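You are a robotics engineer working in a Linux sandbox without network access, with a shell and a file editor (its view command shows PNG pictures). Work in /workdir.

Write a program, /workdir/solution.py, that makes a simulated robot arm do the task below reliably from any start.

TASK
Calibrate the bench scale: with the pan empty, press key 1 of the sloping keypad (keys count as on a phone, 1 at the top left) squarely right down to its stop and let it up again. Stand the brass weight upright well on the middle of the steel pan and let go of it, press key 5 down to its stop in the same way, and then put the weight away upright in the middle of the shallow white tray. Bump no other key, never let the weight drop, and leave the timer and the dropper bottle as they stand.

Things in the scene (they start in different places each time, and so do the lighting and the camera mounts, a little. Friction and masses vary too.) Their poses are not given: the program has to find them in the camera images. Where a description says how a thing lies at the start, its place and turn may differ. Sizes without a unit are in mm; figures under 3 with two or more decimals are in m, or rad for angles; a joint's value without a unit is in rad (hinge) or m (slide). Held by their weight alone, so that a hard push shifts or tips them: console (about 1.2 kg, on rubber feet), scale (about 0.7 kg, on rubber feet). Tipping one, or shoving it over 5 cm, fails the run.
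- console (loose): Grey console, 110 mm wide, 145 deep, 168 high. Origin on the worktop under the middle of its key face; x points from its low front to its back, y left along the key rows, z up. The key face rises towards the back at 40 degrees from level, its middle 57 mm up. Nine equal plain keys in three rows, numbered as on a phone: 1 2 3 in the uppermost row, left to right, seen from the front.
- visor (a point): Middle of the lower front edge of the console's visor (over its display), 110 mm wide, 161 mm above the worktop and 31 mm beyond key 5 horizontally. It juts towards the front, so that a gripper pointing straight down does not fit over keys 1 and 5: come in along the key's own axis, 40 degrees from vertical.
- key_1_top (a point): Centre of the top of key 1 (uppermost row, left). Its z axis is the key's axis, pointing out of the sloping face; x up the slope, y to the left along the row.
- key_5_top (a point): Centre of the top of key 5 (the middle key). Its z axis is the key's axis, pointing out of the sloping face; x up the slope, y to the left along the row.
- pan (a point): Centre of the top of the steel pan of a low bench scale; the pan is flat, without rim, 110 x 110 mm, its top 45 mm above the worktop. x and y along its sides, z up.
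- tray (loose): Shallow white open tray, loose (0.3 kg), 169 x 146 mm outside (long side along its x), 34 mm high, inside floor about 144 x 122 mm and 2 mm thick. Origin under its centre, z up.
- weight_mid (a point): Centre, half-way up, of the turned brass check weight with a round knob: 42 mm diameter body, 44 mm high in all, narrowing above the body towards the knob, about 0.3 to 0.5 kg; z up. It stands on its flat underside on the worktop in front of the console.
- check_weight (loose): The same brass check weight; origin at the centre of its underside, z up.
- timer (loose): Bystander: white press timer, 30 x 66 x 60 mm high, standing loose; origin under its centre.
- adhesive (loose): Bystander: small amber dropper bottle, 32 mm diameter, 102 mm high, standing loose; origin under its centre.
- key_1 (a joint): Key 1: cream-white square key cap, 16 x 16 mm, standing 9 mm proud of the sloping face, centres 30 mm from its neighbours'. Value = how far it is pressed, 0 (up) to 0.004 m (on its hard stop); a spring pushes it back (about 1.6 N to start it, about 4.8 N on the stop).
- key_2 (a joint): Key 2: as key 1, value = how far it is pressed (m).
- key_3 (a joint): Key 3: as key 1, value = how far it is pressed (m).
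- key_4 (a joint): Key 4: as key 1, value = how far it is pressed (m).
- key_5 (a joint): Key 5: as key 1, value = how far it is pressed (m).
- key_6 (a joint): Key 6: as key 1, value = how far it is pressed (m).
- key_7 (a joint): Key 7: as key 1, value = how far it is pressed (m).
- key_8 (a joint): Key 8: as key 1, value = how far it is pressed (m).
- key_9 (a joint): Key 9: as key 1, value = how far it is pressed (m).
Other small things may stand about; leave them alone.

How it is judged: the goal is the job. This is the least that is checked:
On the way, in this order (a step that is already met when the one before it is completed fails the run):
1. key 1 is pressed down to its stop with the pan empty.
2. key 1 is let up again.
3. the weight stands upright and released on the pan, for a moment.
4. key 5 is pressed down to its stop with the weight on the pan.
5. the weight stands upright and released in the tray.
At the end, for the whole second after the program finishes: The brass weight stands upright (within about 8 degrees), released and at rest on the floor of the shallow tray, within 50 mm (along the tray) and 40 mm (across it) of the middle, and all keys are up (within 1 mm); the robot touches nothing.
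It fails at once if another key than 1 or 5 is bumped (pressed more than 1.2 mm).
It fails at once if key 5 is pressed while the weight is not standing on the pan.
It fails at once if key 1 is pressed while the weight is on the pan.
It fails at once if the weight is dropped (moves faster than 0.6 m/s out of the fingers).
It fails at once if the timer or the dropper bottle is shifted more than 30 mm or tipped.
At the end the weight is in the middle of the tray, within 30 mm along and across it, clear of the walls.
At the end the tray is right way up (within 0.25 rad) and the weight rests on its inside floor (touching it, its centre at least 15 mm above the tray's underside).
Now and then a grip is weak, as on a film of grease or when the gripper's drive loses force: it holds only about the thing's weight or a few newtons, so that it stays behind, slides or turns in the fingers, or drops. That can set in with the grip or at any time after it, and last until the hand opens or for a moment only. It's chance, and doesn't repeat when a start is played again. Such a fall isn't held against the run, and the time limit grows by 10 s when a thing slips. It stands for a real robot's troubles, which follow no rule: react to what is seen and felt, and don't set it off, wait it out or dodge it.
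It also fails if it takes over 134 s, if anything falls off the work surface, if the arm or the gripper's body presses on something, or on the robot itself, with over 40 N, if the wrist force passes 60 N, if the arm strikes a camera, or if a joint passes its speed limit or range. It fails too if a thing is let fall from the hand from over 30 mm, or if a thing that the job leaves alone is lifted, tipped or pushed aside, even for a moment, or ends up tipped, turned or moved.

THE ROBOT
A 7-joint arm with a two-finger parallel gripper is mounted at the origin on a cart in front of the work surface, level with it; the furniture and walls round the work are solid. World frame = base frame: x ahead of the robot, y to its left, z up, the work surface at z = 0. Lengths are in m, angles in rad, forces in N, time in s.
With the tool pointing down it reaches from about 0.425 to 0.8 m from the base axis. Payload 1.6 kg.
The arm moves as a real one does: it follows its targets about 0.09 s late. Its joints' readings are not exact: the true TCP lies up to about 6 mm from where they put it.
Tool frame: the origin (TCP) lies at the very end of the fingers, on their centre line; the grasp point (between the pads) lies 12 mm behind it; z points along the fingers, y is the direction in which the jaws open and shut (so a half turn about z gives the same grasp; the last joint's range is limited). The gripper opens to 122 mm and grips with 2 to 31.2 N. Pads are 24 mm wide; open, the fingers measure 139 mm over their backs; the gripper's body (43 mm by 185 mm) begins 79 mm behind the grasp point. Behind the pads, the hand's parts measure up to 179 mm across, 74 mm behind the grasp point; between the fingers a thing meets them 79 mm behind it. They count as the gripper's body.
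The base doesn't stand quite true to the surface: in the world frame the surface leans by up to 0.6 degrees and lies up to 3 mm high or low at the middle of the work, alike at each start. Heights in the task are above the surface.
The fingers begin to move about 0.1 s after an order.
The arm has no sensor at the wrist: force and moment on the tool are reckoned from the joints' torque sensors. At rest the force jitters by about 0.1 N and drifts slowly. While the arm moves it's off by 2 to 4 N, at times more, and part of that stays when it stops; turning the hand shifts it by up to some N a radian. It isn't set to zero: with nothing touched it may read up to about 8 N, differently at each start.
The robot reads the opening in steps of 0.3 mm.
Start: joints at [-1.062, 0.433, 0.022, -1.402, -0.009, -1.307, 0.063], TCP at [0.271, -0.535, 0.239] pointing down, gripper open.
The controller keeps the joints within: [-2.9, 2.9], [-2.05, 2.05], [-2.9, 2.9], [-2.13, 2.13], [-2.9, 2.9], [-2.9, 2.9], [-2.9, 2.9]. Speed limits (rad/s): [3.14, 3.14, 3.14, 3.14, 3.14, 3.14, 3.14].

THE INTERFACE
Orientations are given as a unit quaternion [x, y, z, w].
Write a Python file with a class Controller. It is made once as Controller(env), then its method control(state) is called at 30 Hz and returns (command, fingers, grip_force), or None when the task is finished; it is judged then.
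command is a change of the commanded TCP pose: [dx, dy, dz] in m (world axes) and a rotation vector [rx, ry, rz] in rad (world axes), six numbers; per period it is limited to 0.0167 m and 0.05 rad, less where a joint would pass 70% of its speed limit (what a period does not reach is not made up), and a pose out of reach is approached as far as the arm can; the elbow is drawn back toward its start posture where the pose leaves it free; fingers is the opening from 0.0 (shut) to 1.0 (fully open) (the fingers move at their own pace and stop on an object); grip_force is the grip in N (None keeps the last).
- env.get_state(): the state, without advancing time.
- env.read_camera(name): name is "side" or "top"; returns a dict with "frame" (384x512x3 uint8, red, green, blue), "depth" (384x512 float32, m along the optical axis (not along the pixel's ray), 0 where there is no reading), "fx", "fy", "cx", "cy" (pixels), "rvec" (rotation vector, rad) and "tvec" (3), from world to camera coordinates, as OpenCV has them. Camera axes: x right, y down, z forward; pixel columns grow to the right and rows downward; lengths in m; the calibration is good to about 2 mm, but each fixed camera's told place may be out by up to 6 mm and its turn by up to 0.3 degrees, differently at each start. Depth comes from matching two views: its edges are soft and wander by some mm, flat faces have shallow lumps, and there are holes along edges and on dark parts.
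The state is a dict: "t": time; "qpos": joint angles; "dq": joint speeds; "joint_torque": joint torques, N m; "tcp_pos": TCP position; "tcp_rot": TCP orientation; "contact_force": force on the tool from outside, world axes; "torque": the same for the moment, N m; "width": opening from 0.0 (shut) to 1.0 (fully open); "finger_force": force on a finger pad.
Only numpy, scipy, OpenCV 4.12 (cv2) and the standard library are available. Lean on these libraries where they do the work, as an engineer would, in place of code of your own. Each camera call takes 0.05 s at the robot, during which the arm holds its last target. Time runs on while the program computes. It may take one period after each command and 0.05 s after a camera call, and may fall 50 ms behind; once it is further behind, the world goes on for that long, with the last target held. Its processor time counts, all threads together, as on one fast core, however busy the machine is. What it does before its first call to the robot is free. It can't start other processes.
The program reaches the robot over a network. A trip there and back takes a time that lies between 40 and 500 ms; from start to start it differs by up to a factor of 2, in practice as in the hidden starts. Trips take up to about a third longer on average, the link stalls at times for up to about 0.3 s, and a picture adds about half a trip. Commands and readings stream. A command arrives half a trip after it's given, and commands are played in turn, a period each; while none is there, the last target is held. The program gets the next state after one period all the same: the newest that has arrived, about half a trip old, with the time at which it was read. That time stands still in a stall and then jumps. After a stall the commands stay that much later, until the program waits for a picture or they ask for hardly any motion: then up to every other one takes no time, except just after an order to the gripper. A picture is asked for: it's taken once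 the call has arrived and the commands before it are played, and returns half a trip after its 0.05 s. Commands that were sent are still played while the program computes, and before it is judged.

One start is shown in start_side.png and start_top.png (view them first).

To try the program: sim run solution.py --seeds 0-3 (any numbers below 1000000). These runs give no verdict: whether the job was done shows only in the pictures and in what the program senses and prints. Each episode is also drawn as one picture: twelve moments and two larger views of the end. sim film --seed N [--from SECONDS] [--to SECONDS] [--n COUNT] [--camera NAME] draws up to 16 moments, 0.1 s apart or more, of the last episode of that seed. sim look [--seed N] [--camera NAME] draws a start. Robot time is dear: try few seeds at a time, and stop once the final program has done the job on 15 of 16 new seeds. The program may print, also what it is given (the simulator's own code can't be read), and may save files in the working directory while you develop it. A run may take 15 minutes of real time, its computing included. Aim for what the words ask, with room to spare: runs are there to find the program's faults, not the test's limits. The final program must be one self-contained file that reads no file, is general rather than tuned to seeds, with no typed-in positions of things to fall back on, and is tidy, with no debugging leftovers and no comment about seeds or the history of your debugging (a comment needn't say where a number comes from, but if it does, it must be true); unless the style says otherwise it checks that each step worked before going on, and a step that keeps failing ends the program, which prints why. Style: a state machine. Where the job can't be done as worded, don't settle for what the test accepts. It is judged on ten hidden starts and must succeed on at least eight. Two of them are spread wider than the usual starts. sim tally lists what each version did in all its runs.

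```bash
cd /workdir; ls -la; sim --help; sim run --help; sim look --help; sim film --help; python3 -V; nproc
```

View /workdir/start_side.png

View /workdir/start_top.png

```text
total 564
drwxr-xr-x  3 agent agent   4096 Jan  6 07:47 .
drwxr-xr-x 23 root  root    4096 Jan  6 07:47 ..
drwxr-xr-x  2 agent agent   4096 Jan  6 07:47 pics
-rw-r--r--  1 agent agent 278551 Jan  1  1970 start_side.png
-rw-r--r--  1 agent agent 280576 Jan  1  1970 start_top.png
usage: sim [-h] {run,look,film,tally} ...

positional arguments:
  {run,look,film,tally}

options:
  -h, --help            show this help message and exit
usage: sim run [-h] [--seeds SEEDS] [--film] program

positional arguments:
  program

options:
  -h, --help     show this help message and exit
  --seeds SEEDS
  --film
usage: sim look [-h] [--seed SEED] [--camera CAMERA]

options:
  -h, --help       show this help message and exit
  --seed SEED
  --camera CAMERA
usage: sim film [-h] [--seed SEED] [--from START] [--to STOP] [--n N]
                [--camera CAMERA]

options:
  -h, --help       show this help message and exit
  --seed SEED
  --from START
  --to STOP
  --n N
  --camera CAMERA
Python 3.13.15
4
```

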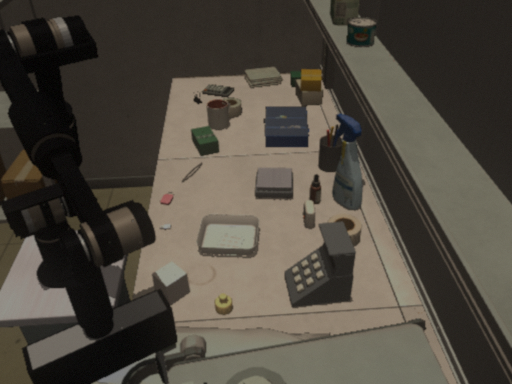

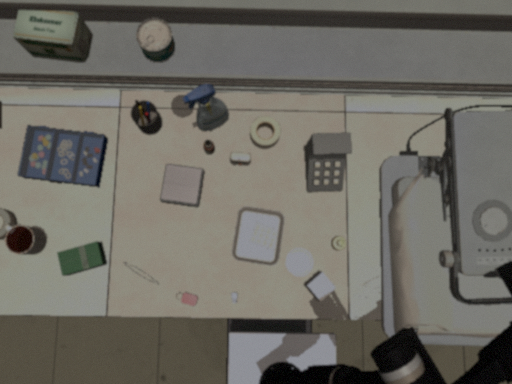

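```bash
cd /workdir; mkdir -p data; cat > cap.py <<'E'
import numpy as np, pickle, time, os
class Controller:
    def __init__(s, env):
        s.env=env; s.n=0
    def control(s, st):
        d={'st':st,'top':[], 'side':[]}
        for i in range(4):
            for c in ('top','side'):
                d[c].append(s.env.read_camera(c))
                print(c, s.env.get_state()['t'])
        k=len(os.listdir('/workdir/data'))
        name='/workdir/data/c%.4f.pkl'%abs(d['top'][0]['tvec'][0]*100)
        pickle.dump(d,open(name,'wb'))
        print(name, st)
        for c in ('top','side'): print({k:v for k,v in d[c][0].items() if k not in('frame','depth')})
        return None
E
time sim run cap.py --seeds 0-3; ls data pics; sim tally; python3 -c "import matplotlib; print(1)"; pip list 2>/dev/null
```

```text
seed 0: ran (4.46 s)
  peaks (forces smoothed over 0.04 s; joint_speed as a share of its limit): {'wrist_N': 0.06, 'joint_speed': 0.0}
  printed:
    top 0.2667
    side 0.6417
    top 1.0083
    side 1.4333
    top 1.8083
    side 2.1833
    top 2.6083
    side 3.0333
    /workdir/data/c13.9284.pkl {'t': 0.0, 'qpos': array([-1.0648907 ,  0.43317175,  0.02578649, -1.40936356, -0.00932857,
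           -1.30689029,  0.06490397]), 'dq': array([-0.00252492, -0.00291126, -0.00240152,  0.00042027, -0.000669  ,
            0.00164061,  0.0017602 ]), 'joint_torque': array([ -1.97325597, -28.11396746,  -2.7672668 ,   9.82622874,
            -1.62098002,   0.17756664,   0.13534206]), 'tcp_pos': array([ 0.26980714, -0.532677  ,  0.23530736]), 'tcp_rot': array([ 0.85150247, -0.52433569, -0.00296839, -0.002611  ]), 'contact_force': array([ 2.25664971,  2.44383932, -3.97264663]), 'torque': array([ 0.37878616, -0.19733267,  0.09282539]), 'finger_force': 0.0, 'width': 1.0003937007874015}
    {'fx': 465.9149570631147, 'fy': 465.9149570631147, 'cx': 248.6653210099869, 'cy': 189.26839987749673, 'rvec': array([ 2.15131961, -2.14568464,  0.15058936]), 'tvec': array([0.13928371, 0.56193735, 1.35291671])}
    {'fx': 481.95891451920676, 'fy': 481.95891451920676, 'cx': 259.9301897652462, 'cy': 191.90058651473655, 'rvec': array([ 2.19415218, -0.10541315,  0.02251981]), 'tvec': array([-0.51665492,  0.19869312,  1.25332349])}
seed 1: ran (4.53 s)
  peaks (forces smoothed over 0.04 s; joint_speed as a share of its limit): {'wrist_N': 0.06, 'joint_speed': 0.0}
  printed:
    top 0.275
    side 0.675
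    top 1.1167
    side 1.5167
    top 1.9417
    side 2.3167
    top 2.7167
    side 3.1167
    /workdir/data/c13.3242.pkl {'t': 0.0, 'qpos': array([-1.06488286,  0.43317893,  0.02577556, -1.40937136, -0.00932636,
           -1.30686955,  0.06488847]), 'dq': array([-0.00231518, -0.0023786 ,  0.00033492,  0.00166107, -0.00048896,
            0.00055191,  0.00217111]), 'joint_torque': array([  1.1410916 , -26.94540662,  -0.33894058,   7.50444113,
            -0.45145402,  -0.57349371,  -0.0320875 ]), 'tcp_pos': array([ 0.26980812, -0.53267944,  0.23530032]), 'tcp_rot': array([ 0.85150585, -0.52433022, -0.0029664 , -0.00260871]), 'contact_force': array([-0.15918234, -3.67978118, -1.06082495]), 'torque': array([-0.00427888,  0.01413007, -0.06700834]), 'finger_force': 0.0, 'width': 1.0003937007874015}
    {'fx': 465.9149570631147, 'fy': 465.9149570631147, 'cx': 248.6653210099869, 'cy': 189.26839987749673, 'rvec': array([ 2.1426134 , -2.18382545,  0.12889952]), 'tvec': array([0.13324178, 0.52495518, 1.36250183])}
    {'fx': 481.95891451920676, 'fy': 481.95891451920676, 'cx': 259.9301897652462, 'cy': 191.90058651473655, 'rvec': array([ 2.22710717, -0.07770567,  0.02079717]), 'tvec': array([-0.52380421,  0.17003966,  1.27382976])}
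seed 2: ran (5.67 s)
  peaks (forces smoothed over 0.04 s; joint_speed as a share of its limit): {'wrist_N': 0.06, 'joint_speed': 0.0}
  printed:
    top 0.3833
    side 0.9417
    top 1.5
    side 2.0
    top 2.5667
    side 3.0833
    top 3.6667
    side 4.1917
    /workdir/data/c14.5048.pkl {'t': 0.0, 'qpos': array([-1.06487231,  0.4331792 ,  0.0257806 , -1.40936429, -0.00933489,
           -1.30686326,  0.06489369]), 'dq': array([-0.00019654, -0.00180634, -0.00035413, -0.00062537, -0.00066602,
           -0.00017993,  0.00172775]), 'joint_torque': array([ 1.49247961e-01, -2.79640970e+01, -1.21513114e+00,  9.18860495e+00,
           -1.09800861e+00, -2.38067917e-01,  1.14993738e-02]), 'tcp_pos': array([ 0.26981656, -0.5326812 ,  0.23530299]), 'tcp_rot': array([ 0.85150904, -0.52432509, -0.00296205, -0.0026029 ]), 'contact_force': array([-0.18565191, -0.29228744, -3.76848861]), 'torque': array([ 0.11764309, -0.27297289,  0.01380027]), 'finger_force': 0.0, 'width': 1.0003937007874015}
    {'fx': 465.9149570631147, 'fy': 465.9149570631147, 'cx': 248.6653210099869, 'cy': 189.26839987749673, 'rvec': array([ 2.1152831 , -2.17936792,  0.13897591]), 'tvec': array([0.1450482 , 0.54167515, 1.38062173])}
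    {'fx': 481.95891451920676, 'fy': 481.95891451920676, 'cx': 259.9301897652462, 'cy': 191.90058651473655, 'rvec': array([ 2.18740352, -0.09191829,  0.02456319]), 'tvec': array([-0.53645079,  0.2186284 ,  1.26322402])}
seed 3: ran (6.69 s)
  peaks (forces smoothed over 0.04 s; joint_speed as a share of its limit): {'wrist_N': 0.06, 'joint_speed': 0.0}
  printed:
    top 0.4583
    side 1.125
    top 1.875
    side 2.5083
    top 3.2
    side 3.8667
    top 4.5667
    side 5.1917
    /workdir/data/c13.5147.pkl {'t': 0.0, 'qpos': array([-1.06487991,  0.43317779,  0.02577277, -1.40936518, -0.00931581,
           -1.30687369,  0.06489617]), 'dq': array([-0.00094521, -0.00152326, -0.00149672, -0.00029143, -0.0013609 ,
           -0.0014095 ,  0.00154071]), 'joint_torque': array([ -1.11923269, -24.47903236,  -1.90096227,   6.95031811,
            -0.97485897,  -0.22878508,   0.11823754]), 'tcp_pos': array([ 0.26981154, -0.5326786 ,  0.23530316]), 'tcp_rot': array([ 0.85150319, -0.52433454, -0.00296292, -0.00261192]), 'contact_force': array([1.56394452, 0.88913406, 1.89501131]), 'torque': array([-0.02066226, -0.12264337,  0.06830993]), 'finger_force': 0.0, 'width': 1.0003937007874015}
    {'fx': 465.9149570631147, 'fy': 465.9149570631147, 'cx': 248.6653210099869, 'cy': 189.26839987749673, 'rvec': array([ 2.14135972, -2.16902408,  0.12667289]), 'tvec': array([0.13514709, 0.54020164, 1.38079078])}
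    {'fx': 481.95891451920676, 'fy': 481.95891451920676, 'cx': 259.9301897652462, 'cy': 191.90058651473655, 'rvec': array([ 2.20588504, -0.06294617,  0.05951361]), 'tvec': array([-0.53892051,  0.17372507,  1.26008327])}
4 run
data:
c13.3242.pkl
c13.5147.pkl
c13.9284.pkl
c14.5048.pkl

pics:
version 1, cap.py: 4 runs, on seeds 0-3; peak wrist force 0 N, highest fall 0 mm, largest shift of a thing to be left alone 0 mm
The program as it stands hasn't run.

real	0m10.715s
user	0m0.025s
sys	0m0.000s
Traceback (most recent call last):
  File "<string>", line 1, in <module>
    import matplotlib; print(1)
    ^^^^^^^^^^^^^^^^^
ModuleNotFoundError: No module named 'matplotlib'
```

```bash
cd /workdir; mv data/c13.9284.pkl data/s0.pkl; mv data/c13.3242.pkl data/s1.pkl; mv data/c14.5048.pkl data/s2.pkl; mv data/c13.5147.pkl data/s3.pkl
cat > viz.py <<'E'
import numpy as np, cv2, pickle, sys
def cloud(c):
    R=cv2.Rodrigues(c['rvec'])[0]; d=c['depth']
    v,u=np.mgrid[:384,:512]
    P=np.stack([(u-c['cx'])/c['fx']*d,(v-c['cy'])/c['fy']*d,d],-1)
    return (P-c['tvec'])@R
if __name__=='__main__':
  for s in sys.argv[1:]:
    d=pickle.load(open(f'data/s{s}.pkl','rb'))
    rows=[]
    for cam,(x0,y0) in (('top',(130,100)),('side',(140,130))):
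        c=d[cam][0]; P=cloud(c)
        R=cv2.Rodrigues(c['rvec'])[0]; print(cam,-R.T@c['tvec'])
        h=cv2.applyColorMap(np.clip((P[...,2]+.01)/.11*255,0,255).astype(np.uint8),cv2.COLORMAP_TURBO); h[c['depth']==0]=0
        im=np.hstack([c['frame'][y0:y0+210,x0:x0+250,::-1],h[y0:y0+210,x0:x0+250]])
        rows.append(cv2.resize(im,None,fx=3.5,fy=3.5,interpolation=cv2.INTER_NEAREST))
    cv2.imwrite(f'pics/v{s}.png',np.vstack(rows))
E
python3 viz.py 0 1 2 3; sim look --seed 5; ls pics
```

View /workdir/pics/v0.png

View /workdir/pics/v1.png

```text
top [0.36684931 0.14001066 1.4182298 ]
side [ 0.45904599 -0.941334    0.88340144]
top [0.36661075 0.12933007 1.41372304]
side [ 0.47670457 -0.93639395  0.90655706]
top [0.35297772 0.12174126 1.44262022]
side [ 0.48176743 -0.94143565  0.90161622]
top [0.36821122 0.1213265  1.43748604]
side [ 0.45870929 -0.94388511  0.89838314]
picture: /workdir/pics/look_1.png
look_1.png
v0.png
v1.png
v2.png
v3.png
```

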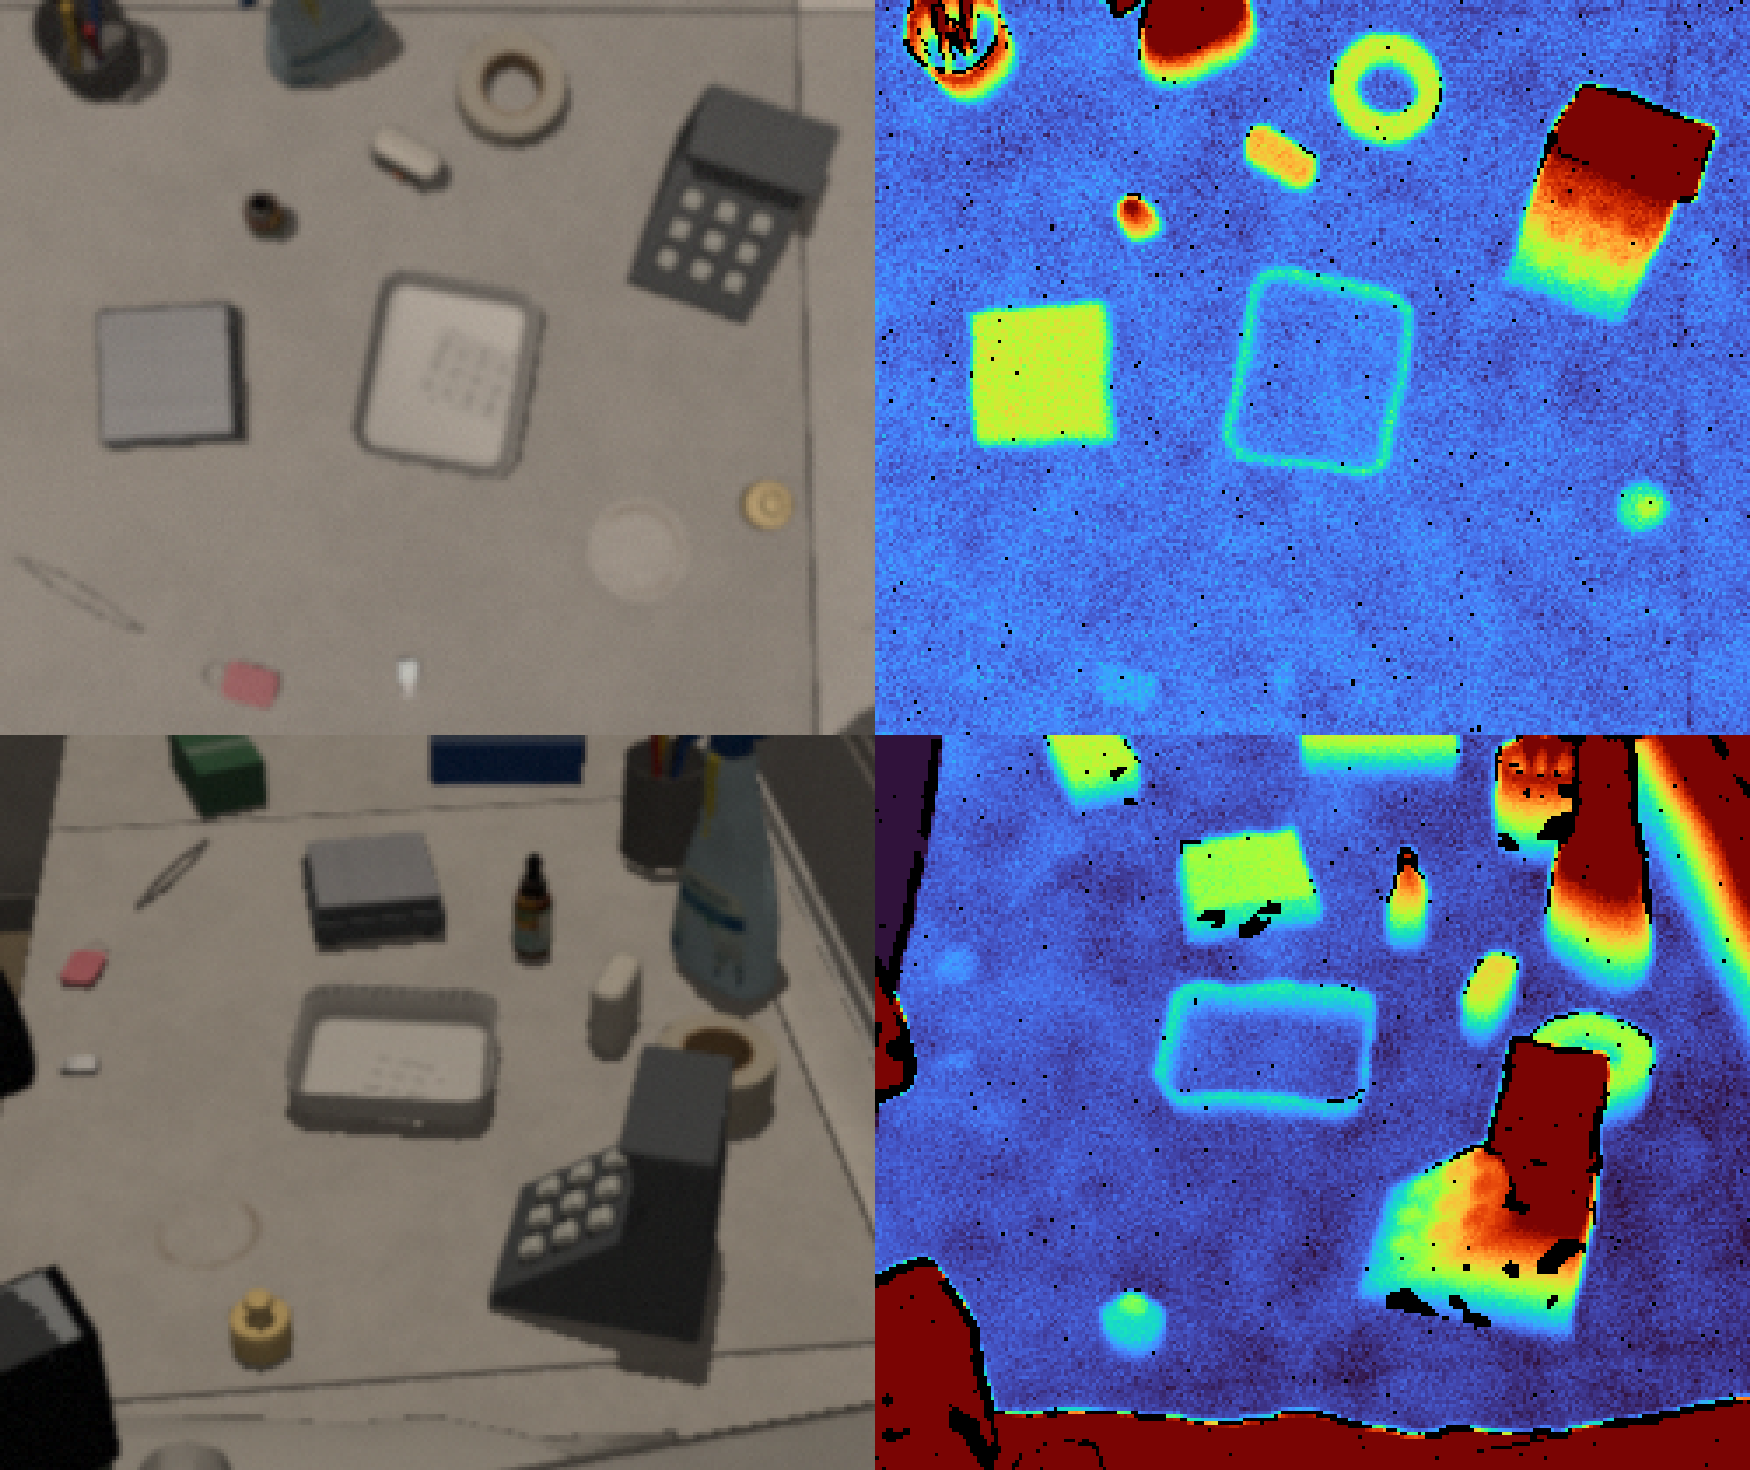

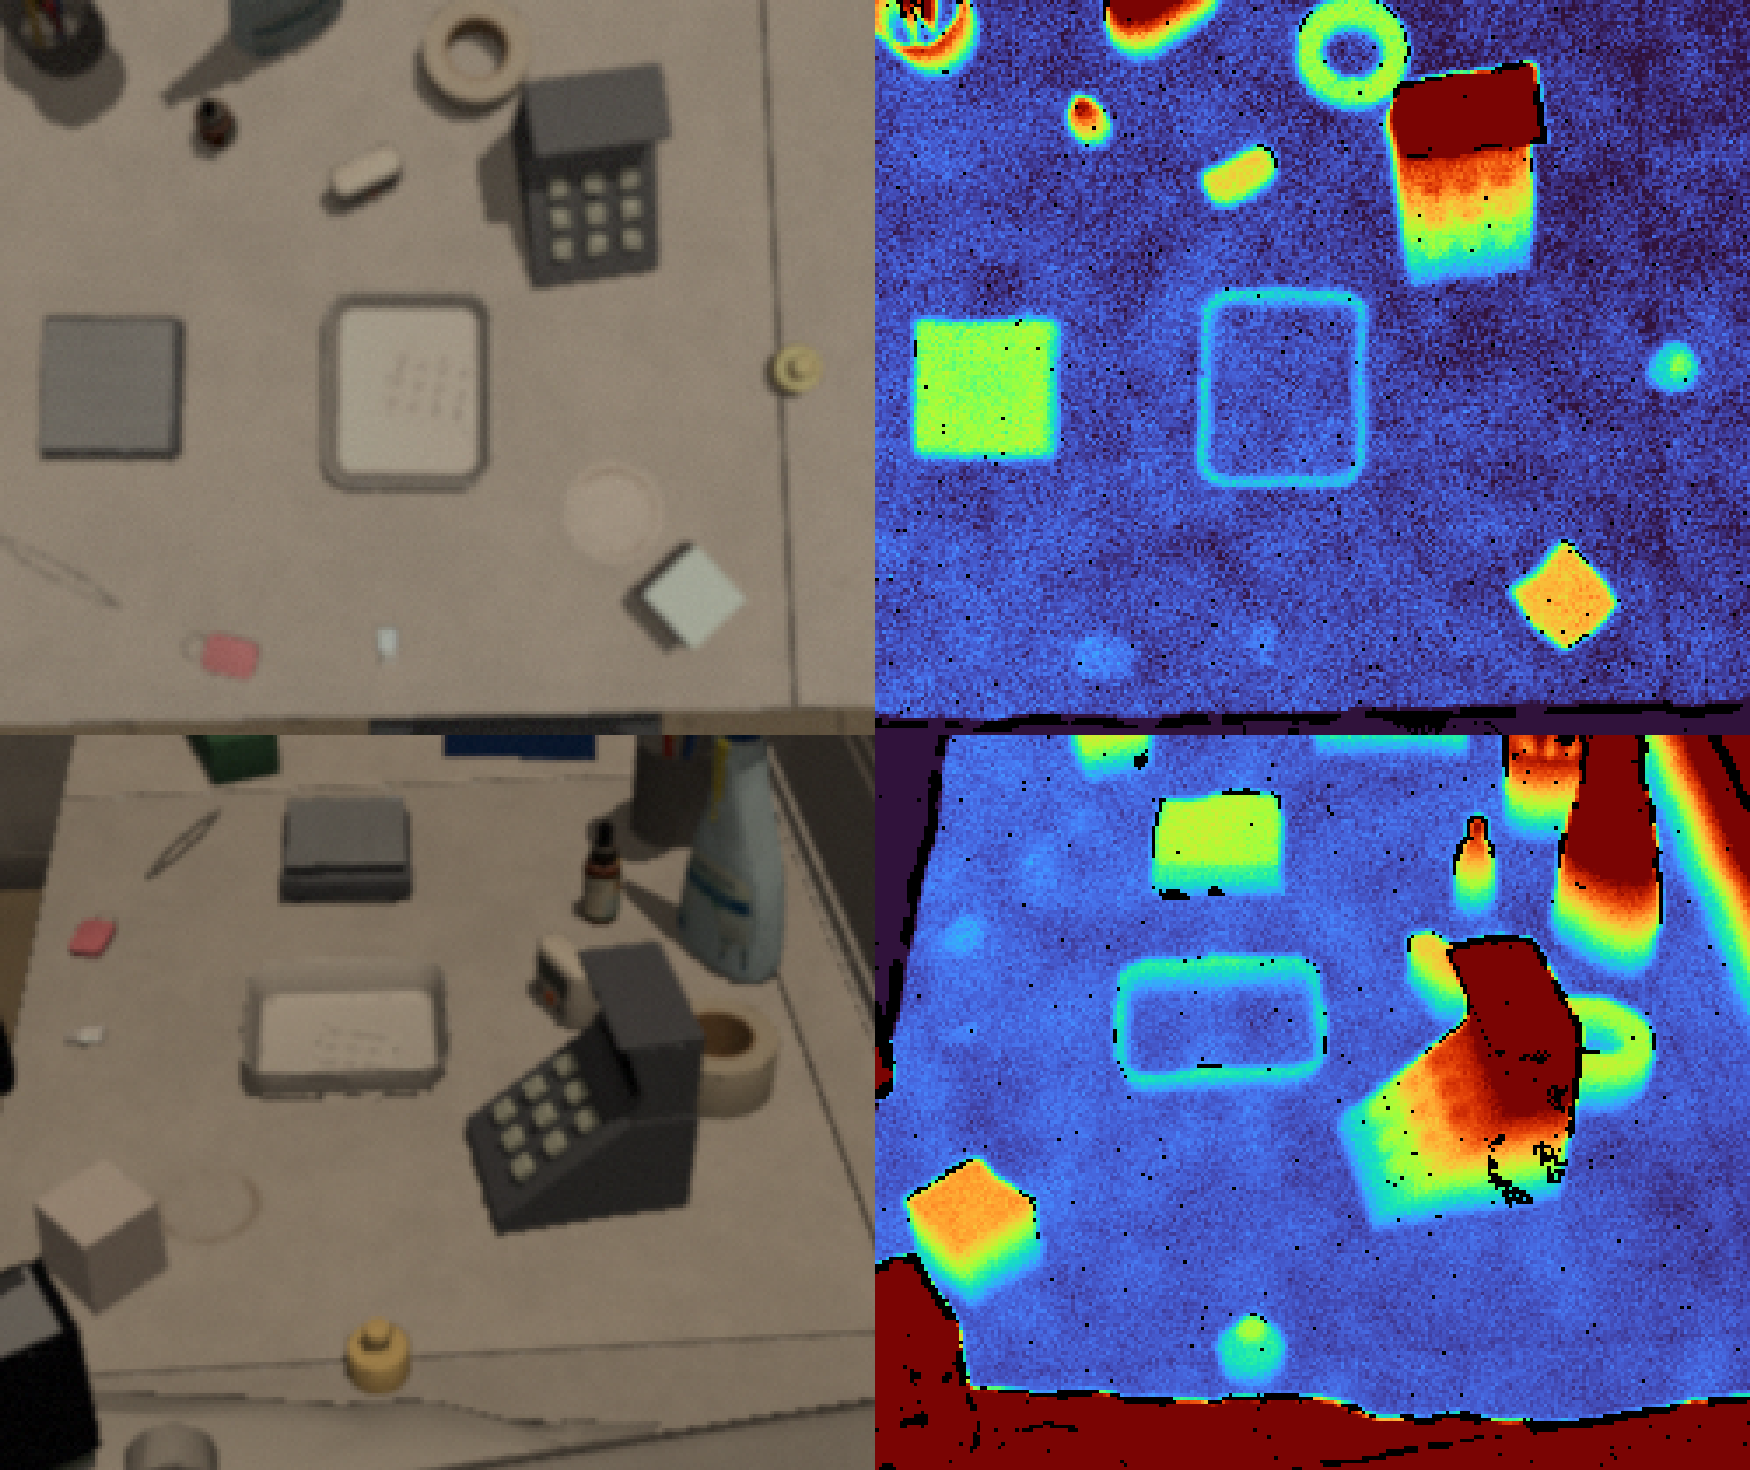

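```bash
cd /workdir; cat > cap.py <<'E'
import numpy as np, pickle, time, os
class Controller:
    def __init__(s, env):
        s.env=env; s.n=0
    def control(s, st):
        d={'st':st,'top':[], 'side':[]}
        for c in ('top','top','side'):
            d[c].append(s.env.read_camera(c))
        name='/workdir/data/c%.4f.pkl'%abs(d['top'][0]['tvec'][0]*100)
        pickle.dump(d,open(name,'wb'))
        print('FILE',name, s.env.get_state()['t'])
        return None
E
sim run cap.py --seeds 4-15 | awk '/^seed/{s=$2; sub(":","",s)} /FILE/{print s,$3; system("mv "$2" data/s"s".pkl")}'
python3 - <<'E'
import pickle,cv2,numpy as np
T=[];S=[]
for s in range(16):
    d=pickle.load(open(f'data/s{s}.pkl','rb'))
    T.append(cv2.resize(d['top'][0]['frame'][80:330,120:410,::-1],None,fx=1.6,fy=1.6))
cv2.imwrite('pics/all.png',np.vstack([np.hstack(T[i:i+4]) for i in range(0,16,4)]))
d=pickle.load(open(f'data/s0.pkl','rb'))
D=np.array([c['depth'][220:300,160:220] for c in d['top']]);D[D==0]=np.nan
print(np.nanstd(D[0]-D[1])/1.414, np.nanstd(cv2.blur(np.nan_to_num(D[0]-D[1]),(9,9))))
F=np.array([c['frame'] for c in d['top']]).astype(float);print((F[0]-F[1]).std())
E
```

View /workdir/pics/all.png

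```text
4 1.225
5 1.6417
6 1.7917
7 1.8333
8 1.5083
9 1.1083
10 1.525
11 1.3667
12 1.1417
13 1.6417
14 1.5417
15 1.4583
0.003053128 0.0010538262
2.448750421071284
```

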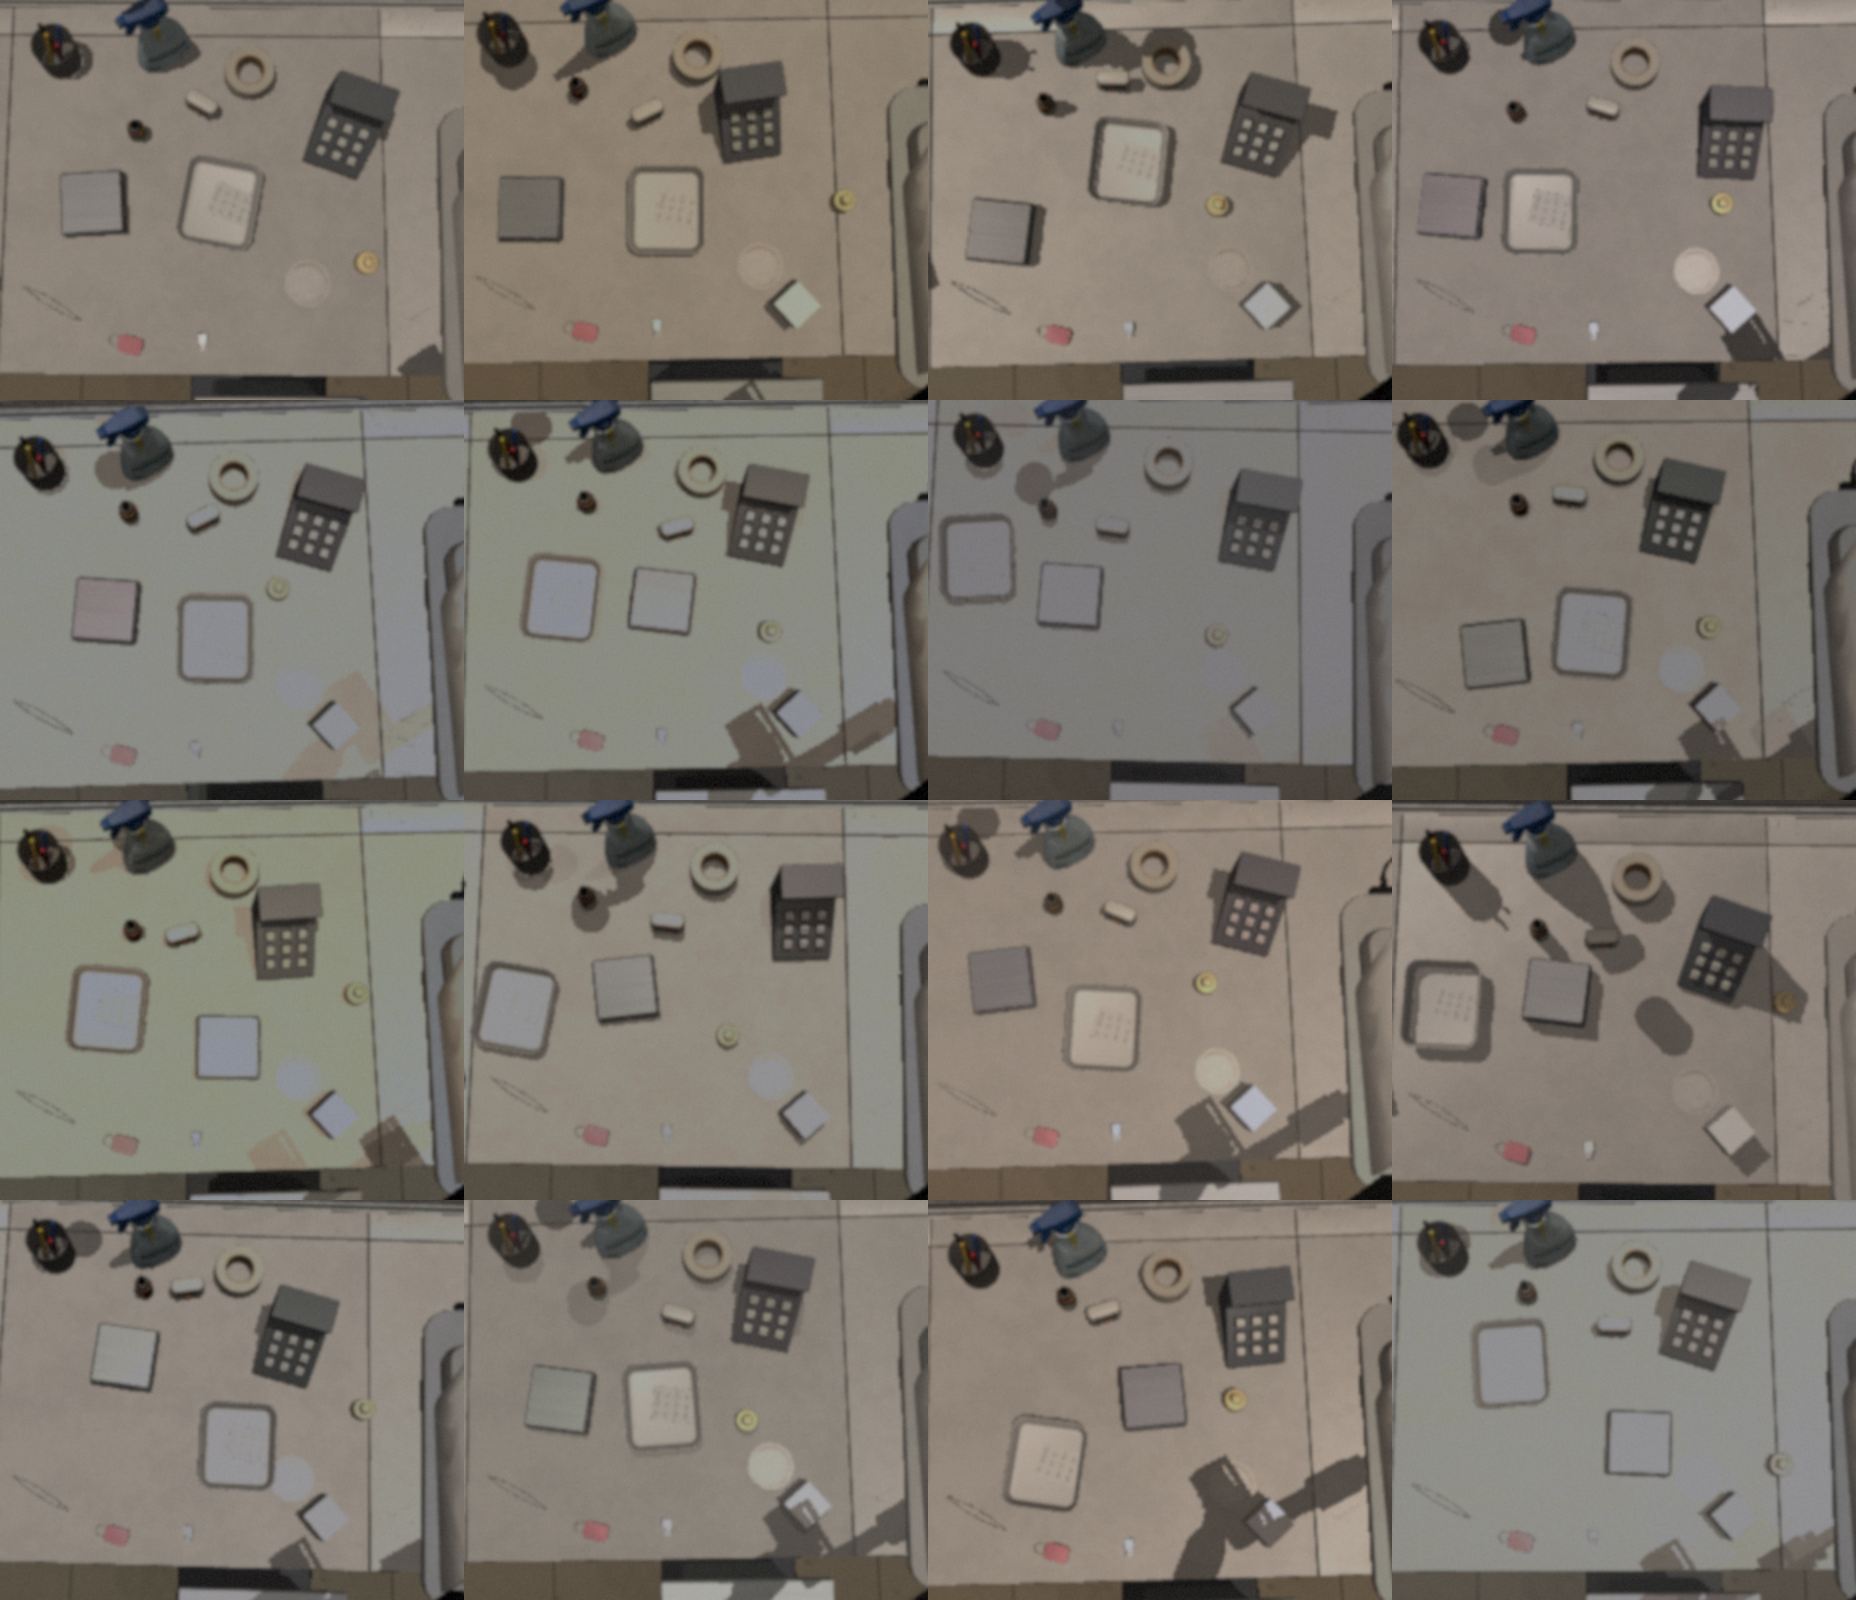

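```bash
cd /workdir; cat > per.py <<'E'
import cv2
import numpy as np
from scipy import ndimage, optimize
from scipy.spatial.transform import Rotation

SLOPE = np.radians(40)
KEY_PITCH, KEY_PROUD, FACE_HEIGHT = 0.030, 0.009, 0.057
CELL = 0.003
MAP_X, MAP_Y = (0.25, 0.95), (-0.50, 0.65)

def yaw_matrix(yaw):
    return Rotation.from_euler("z", yaw).as_matrix()

class View:
    def __init__(self, shots):
        c = shots[0]
        self.f = np.array([c["fx"], c["fy"]]); self.c = np.array([c["cx"], c["cy"]])
        self.rgb = np.mean([s["frame"] for s in shots], axis=0, dtype=np.float32)
        depths = np.array([s["depth"] for s in shots])
        count = (depths > 0).sum(0)
        self.valid = count > 0
        depth = depths.sum(0) / np.maximum(count, 1)
        self.R = cv2.Rodrigues(np.asarray(c["rvec"], float))[0]
        self.eye = -self.R.T @ np.ravel(c["tvec"])
        v, u = np.indices(depth.shape)
        self.local = np.dstack([(u - self.c[0]) / self.f[0], (v - self.c[1]) / self.f[1], np.ones_like(depth)]) * depth[..., None]
        self.level()
    @property
    def points(self):
        return self.local @ self.R + self.eye
    def level(self):
        p = self.points[self.valid][::3]
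        p = p[(p[:,0]>.3)&(p[:,0]<.85)&(p[:,1]>-.3)&(p[:,1]<.5)]
        A = np.c_[p[:, :2] - [.55,.05], np.ones(len(p))]
        coef = np.zeros(3)
        for band in (0.025, 0.012, 0.007, 0.007):
            on = abs(p[:, 2] - A @ coef) < band
            coef = np.linalg.lstsq(A[on], p[on, 2], rcond=None)[0]
        self.coef=coef
        turn = Rotation.align_vectors([[0, 0, 1]], [[-coef[0], -coef[1], 1]])[0].as_matrix()
        self.eye = turn @ (self.eye - [.55,.05, coef[2]]) + [.55,.05,0]
        self.R = self.R @ turn.T
    def project(self, p):
        q = (p - self.eye) @ self.R.T
        return q[..., :2] / q[..., 2:] * self.f + self.c
    def sample(self, image, p):
        uv = self.project(p)
        return ndimage.map_coordinates(image, [uv[..., 1], uv[..., 0]], order=1, mode="nearest")
    def height_map(self):
        p = self.points[self.valid]
        shape = (int((MAP_X[1]-MAP_X[0])/CELL), int((MAP_Y[1]-MAP_Y[0])/CELL))
        ij = np.round((p[:, :2] - [MAP_X[0], MAP_Y[0]]) / CELL).astype(int)
        ok = (ij >= 0).all(1) & (ij < shape).all(1)
        H = np.full(shape, -1.0, np.float32)
        np.maximum.at(H, tuple(ij[ok].T), p[ok, 2])
        near = ndimage.distance_transform_edt(H < -.5, return_distances=False, return_indices=True)
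        return H[tuple(near)]
E
cat > t1.py <<'E'
from per import *
import pickle
ims=[]
for s in range(16):
    d=pickle.load(open(f'data/s{s}.pkl','rb'))
    v=View(d['top']); w=View(d['side']); print(s,np.round(v.coef*1000,1),np.round(w.coef*1000,1))
    H=v.height_map()[::-1,::-1]
    if s in(3,9,11,12): ims.append(cv2.resize(cv2.applyColorMap(np.clip((H+.01)/.19*255,0,255).astype(np.uint8),cv2.COLORMAP_TURBO),None,fx=2.5,fy=2.5,interpolation=0))
cv2.imwrite('pics/h.png',np.vstack([np.hstack(ims[:2]),np.hstack(ims[2:])]))
E
python3 t1.py
```

View /workdir/pics/h.png

```text
0 [-4.4  2.4  4.7] [-7.1  6.4 -1.7]
1 [-6.   6.4 -3.1] [-5.1  2.2  1.6]
2 [-1.3  4.9  4.4] [0.5 8.  0.8]
3 [-6.1 -0.5  4.3] [-3.6 -1.9 -3.5]
4 [-6.7  2.9 -8.8] [-6.4  6.2  0.1]
5 [-5.8  2.8 -5.8] [-2.5  6.7  2.3]
6 [-2.3  0.7  5.5] [1.2 3.8 0.8]
7 [1.  3.5 0.8] [-5.2  2.5  1.2]
8 [-5.2  3.5  3.4] [-5.7 -0.3 -1.2]
9 [-2.5  2.5 -0.1] [-6.   8.2 -1.8]
10 [-4.6  7.2 -6. ] [-5.9  6.3  2.2]
11 [-7.5  2.8 -2.3] [-1.5  5.3  4. ]
12 [-1.3  4.5 -1.7] [-4.1  1.6 -0.9]
13 [-0.3  2.7  2. ] [-8.6  3.5  4. ]
14 [-4.6  2.2 -0.4] [-2.9  2.  -3.3]
15 [-6.2  4.7 -0.9] [-4.1  3.4 -2.7]
```

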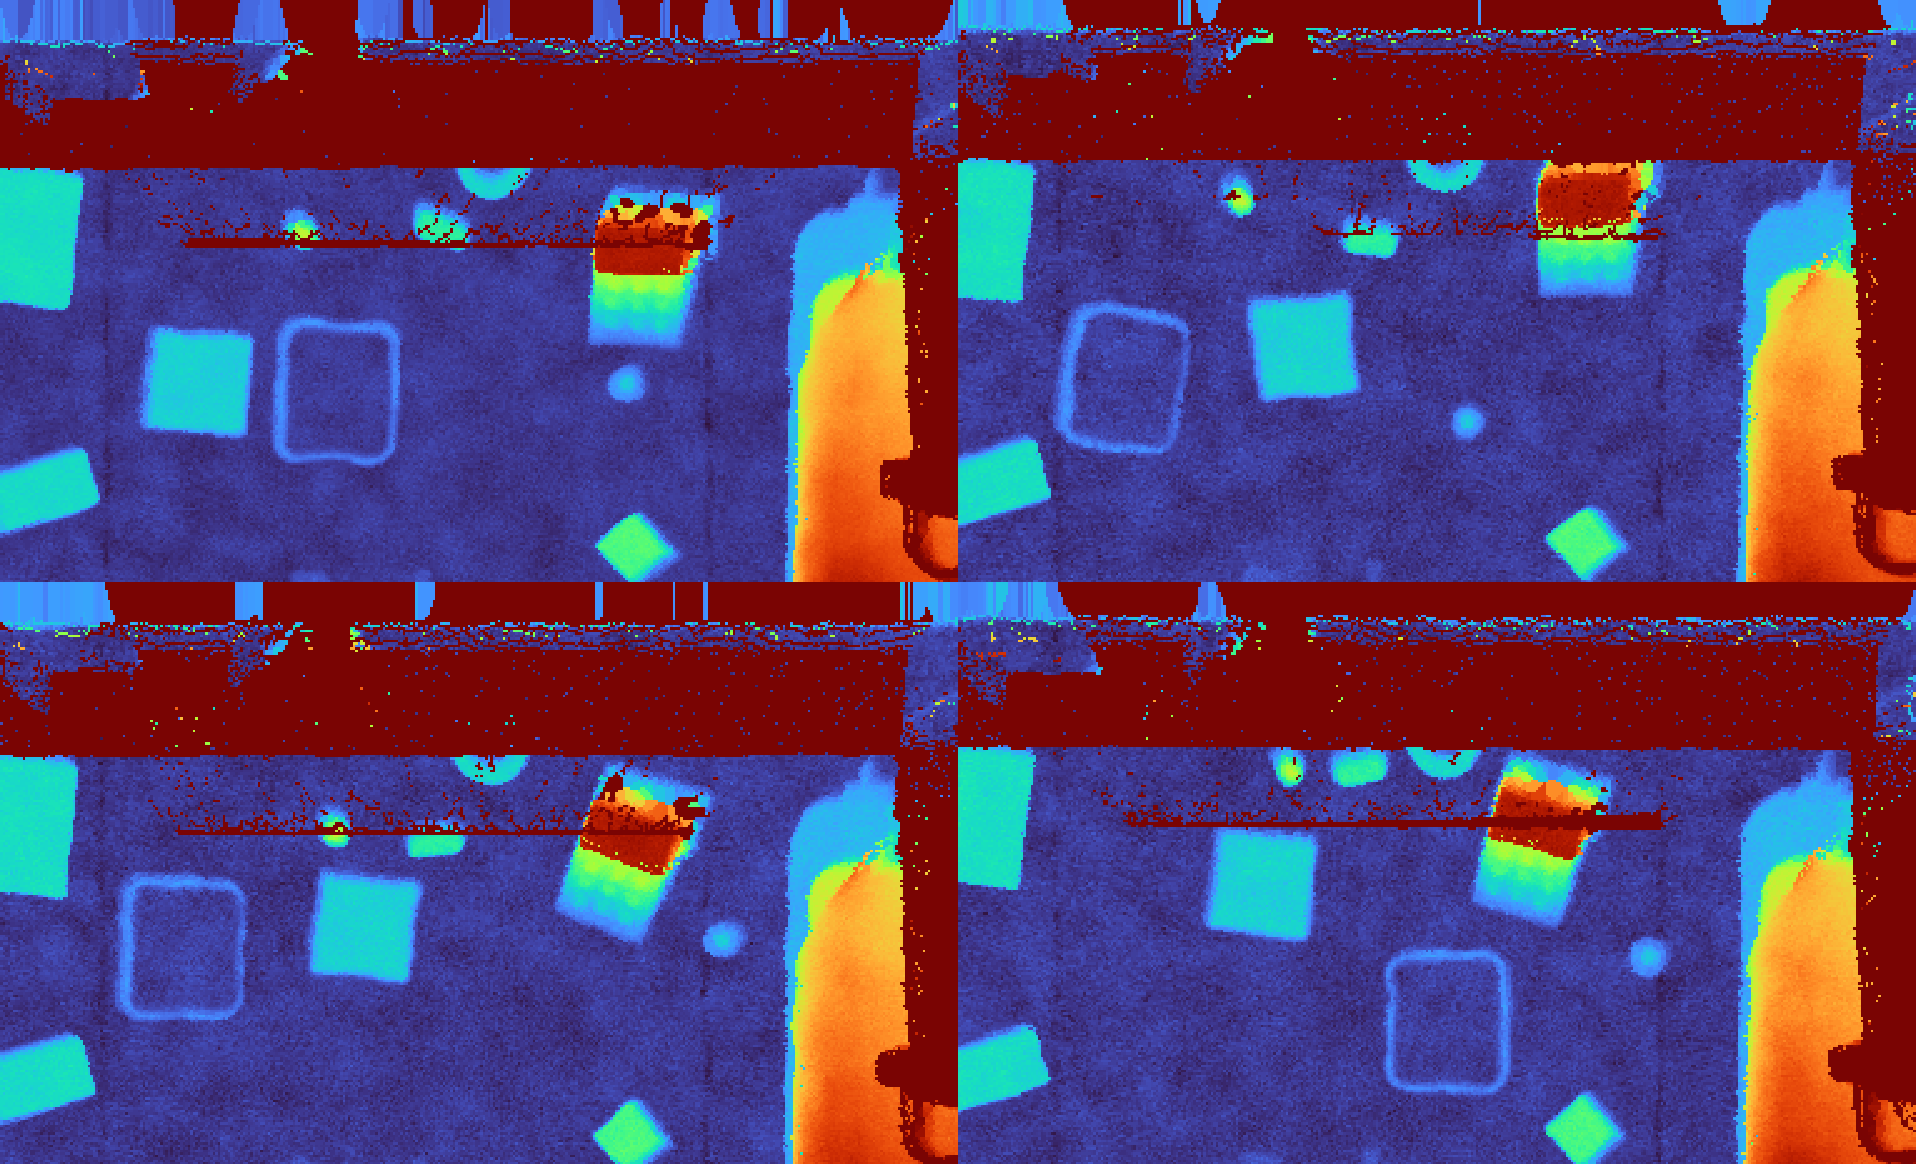

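```bash
cd /workdir; sed -i 's/p = self.points\[self.valid\]$/p = self.points[self.valid]; p = p[p[:,2]<0.22]/' per.py
cat >> per.py <<'E'

def console_shape(x, y):
    h = np.where(x < 0.025, FACE_HEIGHT + 0.003 + x * np.tan(SLOPE), 0.168)
    inside = (abs(y) < 0.055) & (x > -0.050) & (x < 0.075)
    return np.where(inside, h, 0), (abs(y) < 0.07) & (x > -0.065) & (x < 0.07)
def pan_shape(x, y):
    r = np.maximum(abs(x), abs(y))
    return np.where(r < 0.057, 0.045, 0), r < 0.075
def tray_edge(x, y):
    dx, dy = abs(x) - 0.0845 + 0.025, abs(y) - 0.073 + 0.025
    return np.hypot(np.maximum(dx, 0), np.maximum(dy, 0)) + np.minimum(np.maximum(dx, dy), 0) - 0.025
def tray_shape(x, y):
    d = tray_edge(x, y)
    return 0.002 + 0.024 * np.exp(-0.5 * ((d + 0.004) / 0.005) ** 2), d < 0.012
def weight_shape(x, y):
    r = np.hypot(x, y)
    return np.interp(r, [0, 0.007, 0.012, 0.018, 0.026], [0.043, 0.040, 0.032, 0.026, 0]), r < 0.034

def match(H, shape, yaws, n=1):
    """Best place of a height template: (x, y, yaw, misfit)."""
    half = 36
    gx, gy = np.mgrid[-half:half + 1, -half:half + 1] * CELL
    padded = np.pad(H, half, mode="edge")
    best = (0, 0, 0, np.inf)
    for yaw in yaws:
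        c, s = np.cos(yaw), np.sin(yaw)
        T, mask = shape(c * gx + s * gy, -s * gx + c * gy)
        T = (T * mask).astype(np.float32)
        cost = cv2.matchTemplate(padded, T, cv2.TM_SQDIFF, mask=mask.astype(np.float32)) / (T ** 2).sum()
        i, j = np.unravel_index(cost.argmin(), cost.shape)
        if cost[i, j] < best[3]:
            best = (MAP_X[0] + i * CELL, MAP_Y[0] + j * CELL, yaw, cost[i, j])
            cc=cost.copy(); cc[max(i-15,0):i+15,max(j-15,0):j+15]=9; second=cc.min()
    return best+(second,)
E
cat > t1.py <<'E'
from per import *
import pickle,time
np.set_printoptions(precision=3,suppress=True,linewidth=200)
for s in range(16):
    d=pickle.load(open(f'data/s{s}.pkl','rb'))
    t=time.process_time()
    v=View(d['top']); H=v.height_map()
    r=[match(H,console_shape,np.radians(np.arange(-60,61,6))),match(H,pan_shape,np.radians(np.arange(-45,45,6))),match(H,tray_shape,np.radians(np.arange(-90,90,6))),match(H,weight_shape,[0])]
    print(s,*[np.array(x) for x in r],round(time.process_time()-t,2))
P=np.vstack([View(d[c]).points[View(d[c]).valid] for c in('top','side')])
print('max heights (<1.2m)')
for x in np.arange(.95,.1,-.05):
    print('%.2f'%x,' '.join('%3d'%(100*np.r_[-.09,P[(abs(P[:,0]-x)<.025)&(abs(P[:,1]-y)<.025)&(P[:,2]<1.2),2]].max()) for y in np.arange(.6,-.75,-.05)))
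print('    ',' '.join('%3d'%round(100*y) for y in np.arange(.6,-.75,-.05)))
E
python3 t1.py
```

```text
0 [ 0.631 -0.107 -0.419  0.067  0.397] [0.511 0.355 0.052 0.063 0.439] [ 0.514  0.115 -0.209  0.18   0.694] [ 0.4   -0.158  0.     0.03   0.533] 0.57
1 [ 0.616 -0.026  0.105  0.075  0.329] [ 0.469  0.388 -0.052  0.069  0.39 ] [0.466 0.133 0.    0.179 0.769] [ 0.478 -0.206  0.     0.04   0.49 ] 0.57
2 [ 0.607 -0.107 -0.314  0.053  0.393] [ 0.448  0.388 -0.157  0.062  0.424] [ 0.577  0.142 -0.105  0.192  0.732] [ 0.487 -0.026  0.     0.027  0.473] 0.57
3 [ 0.592 -0.122  0.     0.065  0.314] [ 0.49   0.409 -0.052  0.077  0.442] [0.478 0.244 0.    0.233 0.767] [ 0.487 -0.104  0.     0.034  0.455] 0.55
4 [ 0.643 -0.086 -0.314  0.061  0.393] [ 0.511  0.31  -0.157  0.084  0.435] [0.451 0.106 0.    0.187 0.79 ] [ 0.538 -0.017  0.     0.046  0.486] 0.56
5 [ 0.637 -0.053 -0.209  0.066  0.332] [ 0.508  0.142 -0.157  0.066  0.391] [ 0.517  0.34  -0.105  0.245  0.811] [ 0.442 -0.065  0.     0.066  0.507] 0.55
6 [ 0.622 -0.101 -0.209  0.075  0.366] [ 0.499  0.241 -0.052  0.062  0.364] [0.568 0.424 0.105 0.284 0.798] [ 0.43  -0.038  0.     0.052  0.498] 0.55
7 [ 0.631 -0.038 -0.314  0.056  0.405] [0.394 0.298 0.052 0.071 0.417] [ 0.433  0.118 -0.105  0.177  0.748] [ 0.439 -0.104  0.     0.048  0.48 ] 0.55
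8 [ 0.607 -0.029  0.     0.073  0.334] [ 0.418  0.082 -0.052  0.061  0.377] [ 0.499  0.31  -0.105  0.231  0.783] [ 0.514 -0.167  0.     0.052  0.496] 0.57
9 [ 0.649 -0.104  0.     0.066  0.347] [0.532 0.232 0.052 0.068 0.437] [ 0.493  0.448 -0.105  0.312  0.767] [0.442 0.037 0.    0.086 0.479] 0.56
10 [ 0.652 -0.116 -0.314  0.061  0.369] [0.547 0.364 0.157 0.074 0.41 ] [ 0.451  0.169 -0.105  0.19   0.787] [ 0.529 -0.032  0.     0.043  0.474] 0.56
11 [ 0.586 -0.089 -0.314  0.056  0.4  ] [ 0.532  0.211 -0.157  0.064  0.344] [0.508 0.427 0.    0.237 0.762] [ 0.52  -0.221  0.     0.068  0.526] 0.56
12 [ 0.604 -0.032 -0.314  0.048  0.368] [ 0.583  0.283 -0.157  0.08   0.395] [0.421 0.061 0.    0.192 0.793] [ 0.496 -0.179  0.     0.056  0.522] 0.58
13 [ 0.646 -0.047 -0.209  0.05   0.388] [ 0.496  0.349 -0.157  0.071  0.445] [0.481 0.157 0.105 0.2   0.745] [ 0.448 -0.005  0.     0.035  0.506] 0.59
14 [ 0.64  -0.089  0.     0.07   0.325] [0.526 0.103 0.052 0.074 0.365] [ 0.403  0.304 -0.209  0.232  0.76 ] [ 0.517 -0.053  0.     0.039  0.518] 0.58
15 [ 0.631 -0.05  -0.314  0.052  0.407] [ 0.424  0.061 -0.052  0.056  0.392] [0.577 0.307 0.105 0.231 0.759] [ 0.382 -0.197  0.     0.039  0.464] 0.58
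max heights (<1.2m)
0.95  -9  -9  -9  -9  -9  -9  -9  -9  -9  -9  -9  -9  -9  -9  -9  -9  -9  -9  -9  -9  -9  -9  -9  -9  -9  -9  -9
0.90  51  51  53  54  55  57  58  59  60  62  62  64  65  67  68  69  69  71  64  56  47  46  19   9   8   8   2
0.85  56  56  56  55  50  52  52  47  47  47  47  47  46  46  47  47  47  47  47  46  47  46  47  48   4   4   1
0.80  55  56  56  54  51  52  52  47  47  47  47  47  47  47  47  46  47  47  47  47  46  46  46  50  48  46  -9
0.75  47  47  51  47  47  47  47  47  47  47  47  47  47  47  47  47  47  47  47  47  47  47  47  47  47  47  47
0.70   5   5   0   0   0   2   9  10   1   1   4   5  17  17  17  16   0   2   6  15  22  24  24  24  -9  -9  -9
0.65   5   5   0   0   2   3   2   3   2   6   6   5  16  17  17  10   0   2   8  11  21  24  24  24  -9  -9  -9
0.60   5   5   0   0   3   3   0   2   0   1   2   2   6   7   7   0   0   2   9  14  21  23  23  23  -9  -9  -9
0.55   0   0   0   0   2   3   0   2   0   0   0   0   0   3   3   0   0   4  10  14  19  23  23  23  -9  -9  -9
0.50   0   0   0   0   2   2   2   2   0   3   4   4   4   0   0   0   0   3  11  13  19  22  23  22  -9  -9  -9
0.45   0   0   0   0   0   0   0   0   0   3   5   5   4   0   0   0   0   5  12  13  18  21  22  22  -9  -9  -9
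0.40   5   5   0   1   0   0   0   0   1   3   5   5   5   0   0   2   4   4  13  17  21  21  21  21  -9  -9  -9
0.35   5   5   0   0   0   0   0   0   0   3   4   4   4   0   6   2   4   4  13  17  47  56  57  54  -9  -9  -9
0.30   5   0   0   0   0   0   0   0   0   0   0   0   3   6   7   7  31  37  43  49  53  57  57  57  -9  -9  -9
0.25   0   0   0   0   0   0   1   1   0   1   0   0   2   5  67  67  53  42  42  62  62  58  57  57  41  -9  -9
0.20   0   0   0   0   0   0   0   0   0   0   0  60  66  67  68  68  65  63  64  63  62  41  40  41  41  -9  -9
0.15  -9  -9  -9  -9  -9  -9  -9  -4   4  58  59  63  48  54  68  69  67  65  63  63  40  31  37  38   7  -9  -9
      60  55  50  45  40  35  30  25  20  15  10   5   0  -5 -10 -15 -20 -25 -30 -35 -40 -45 -50 -55 -60 -65 -70
```

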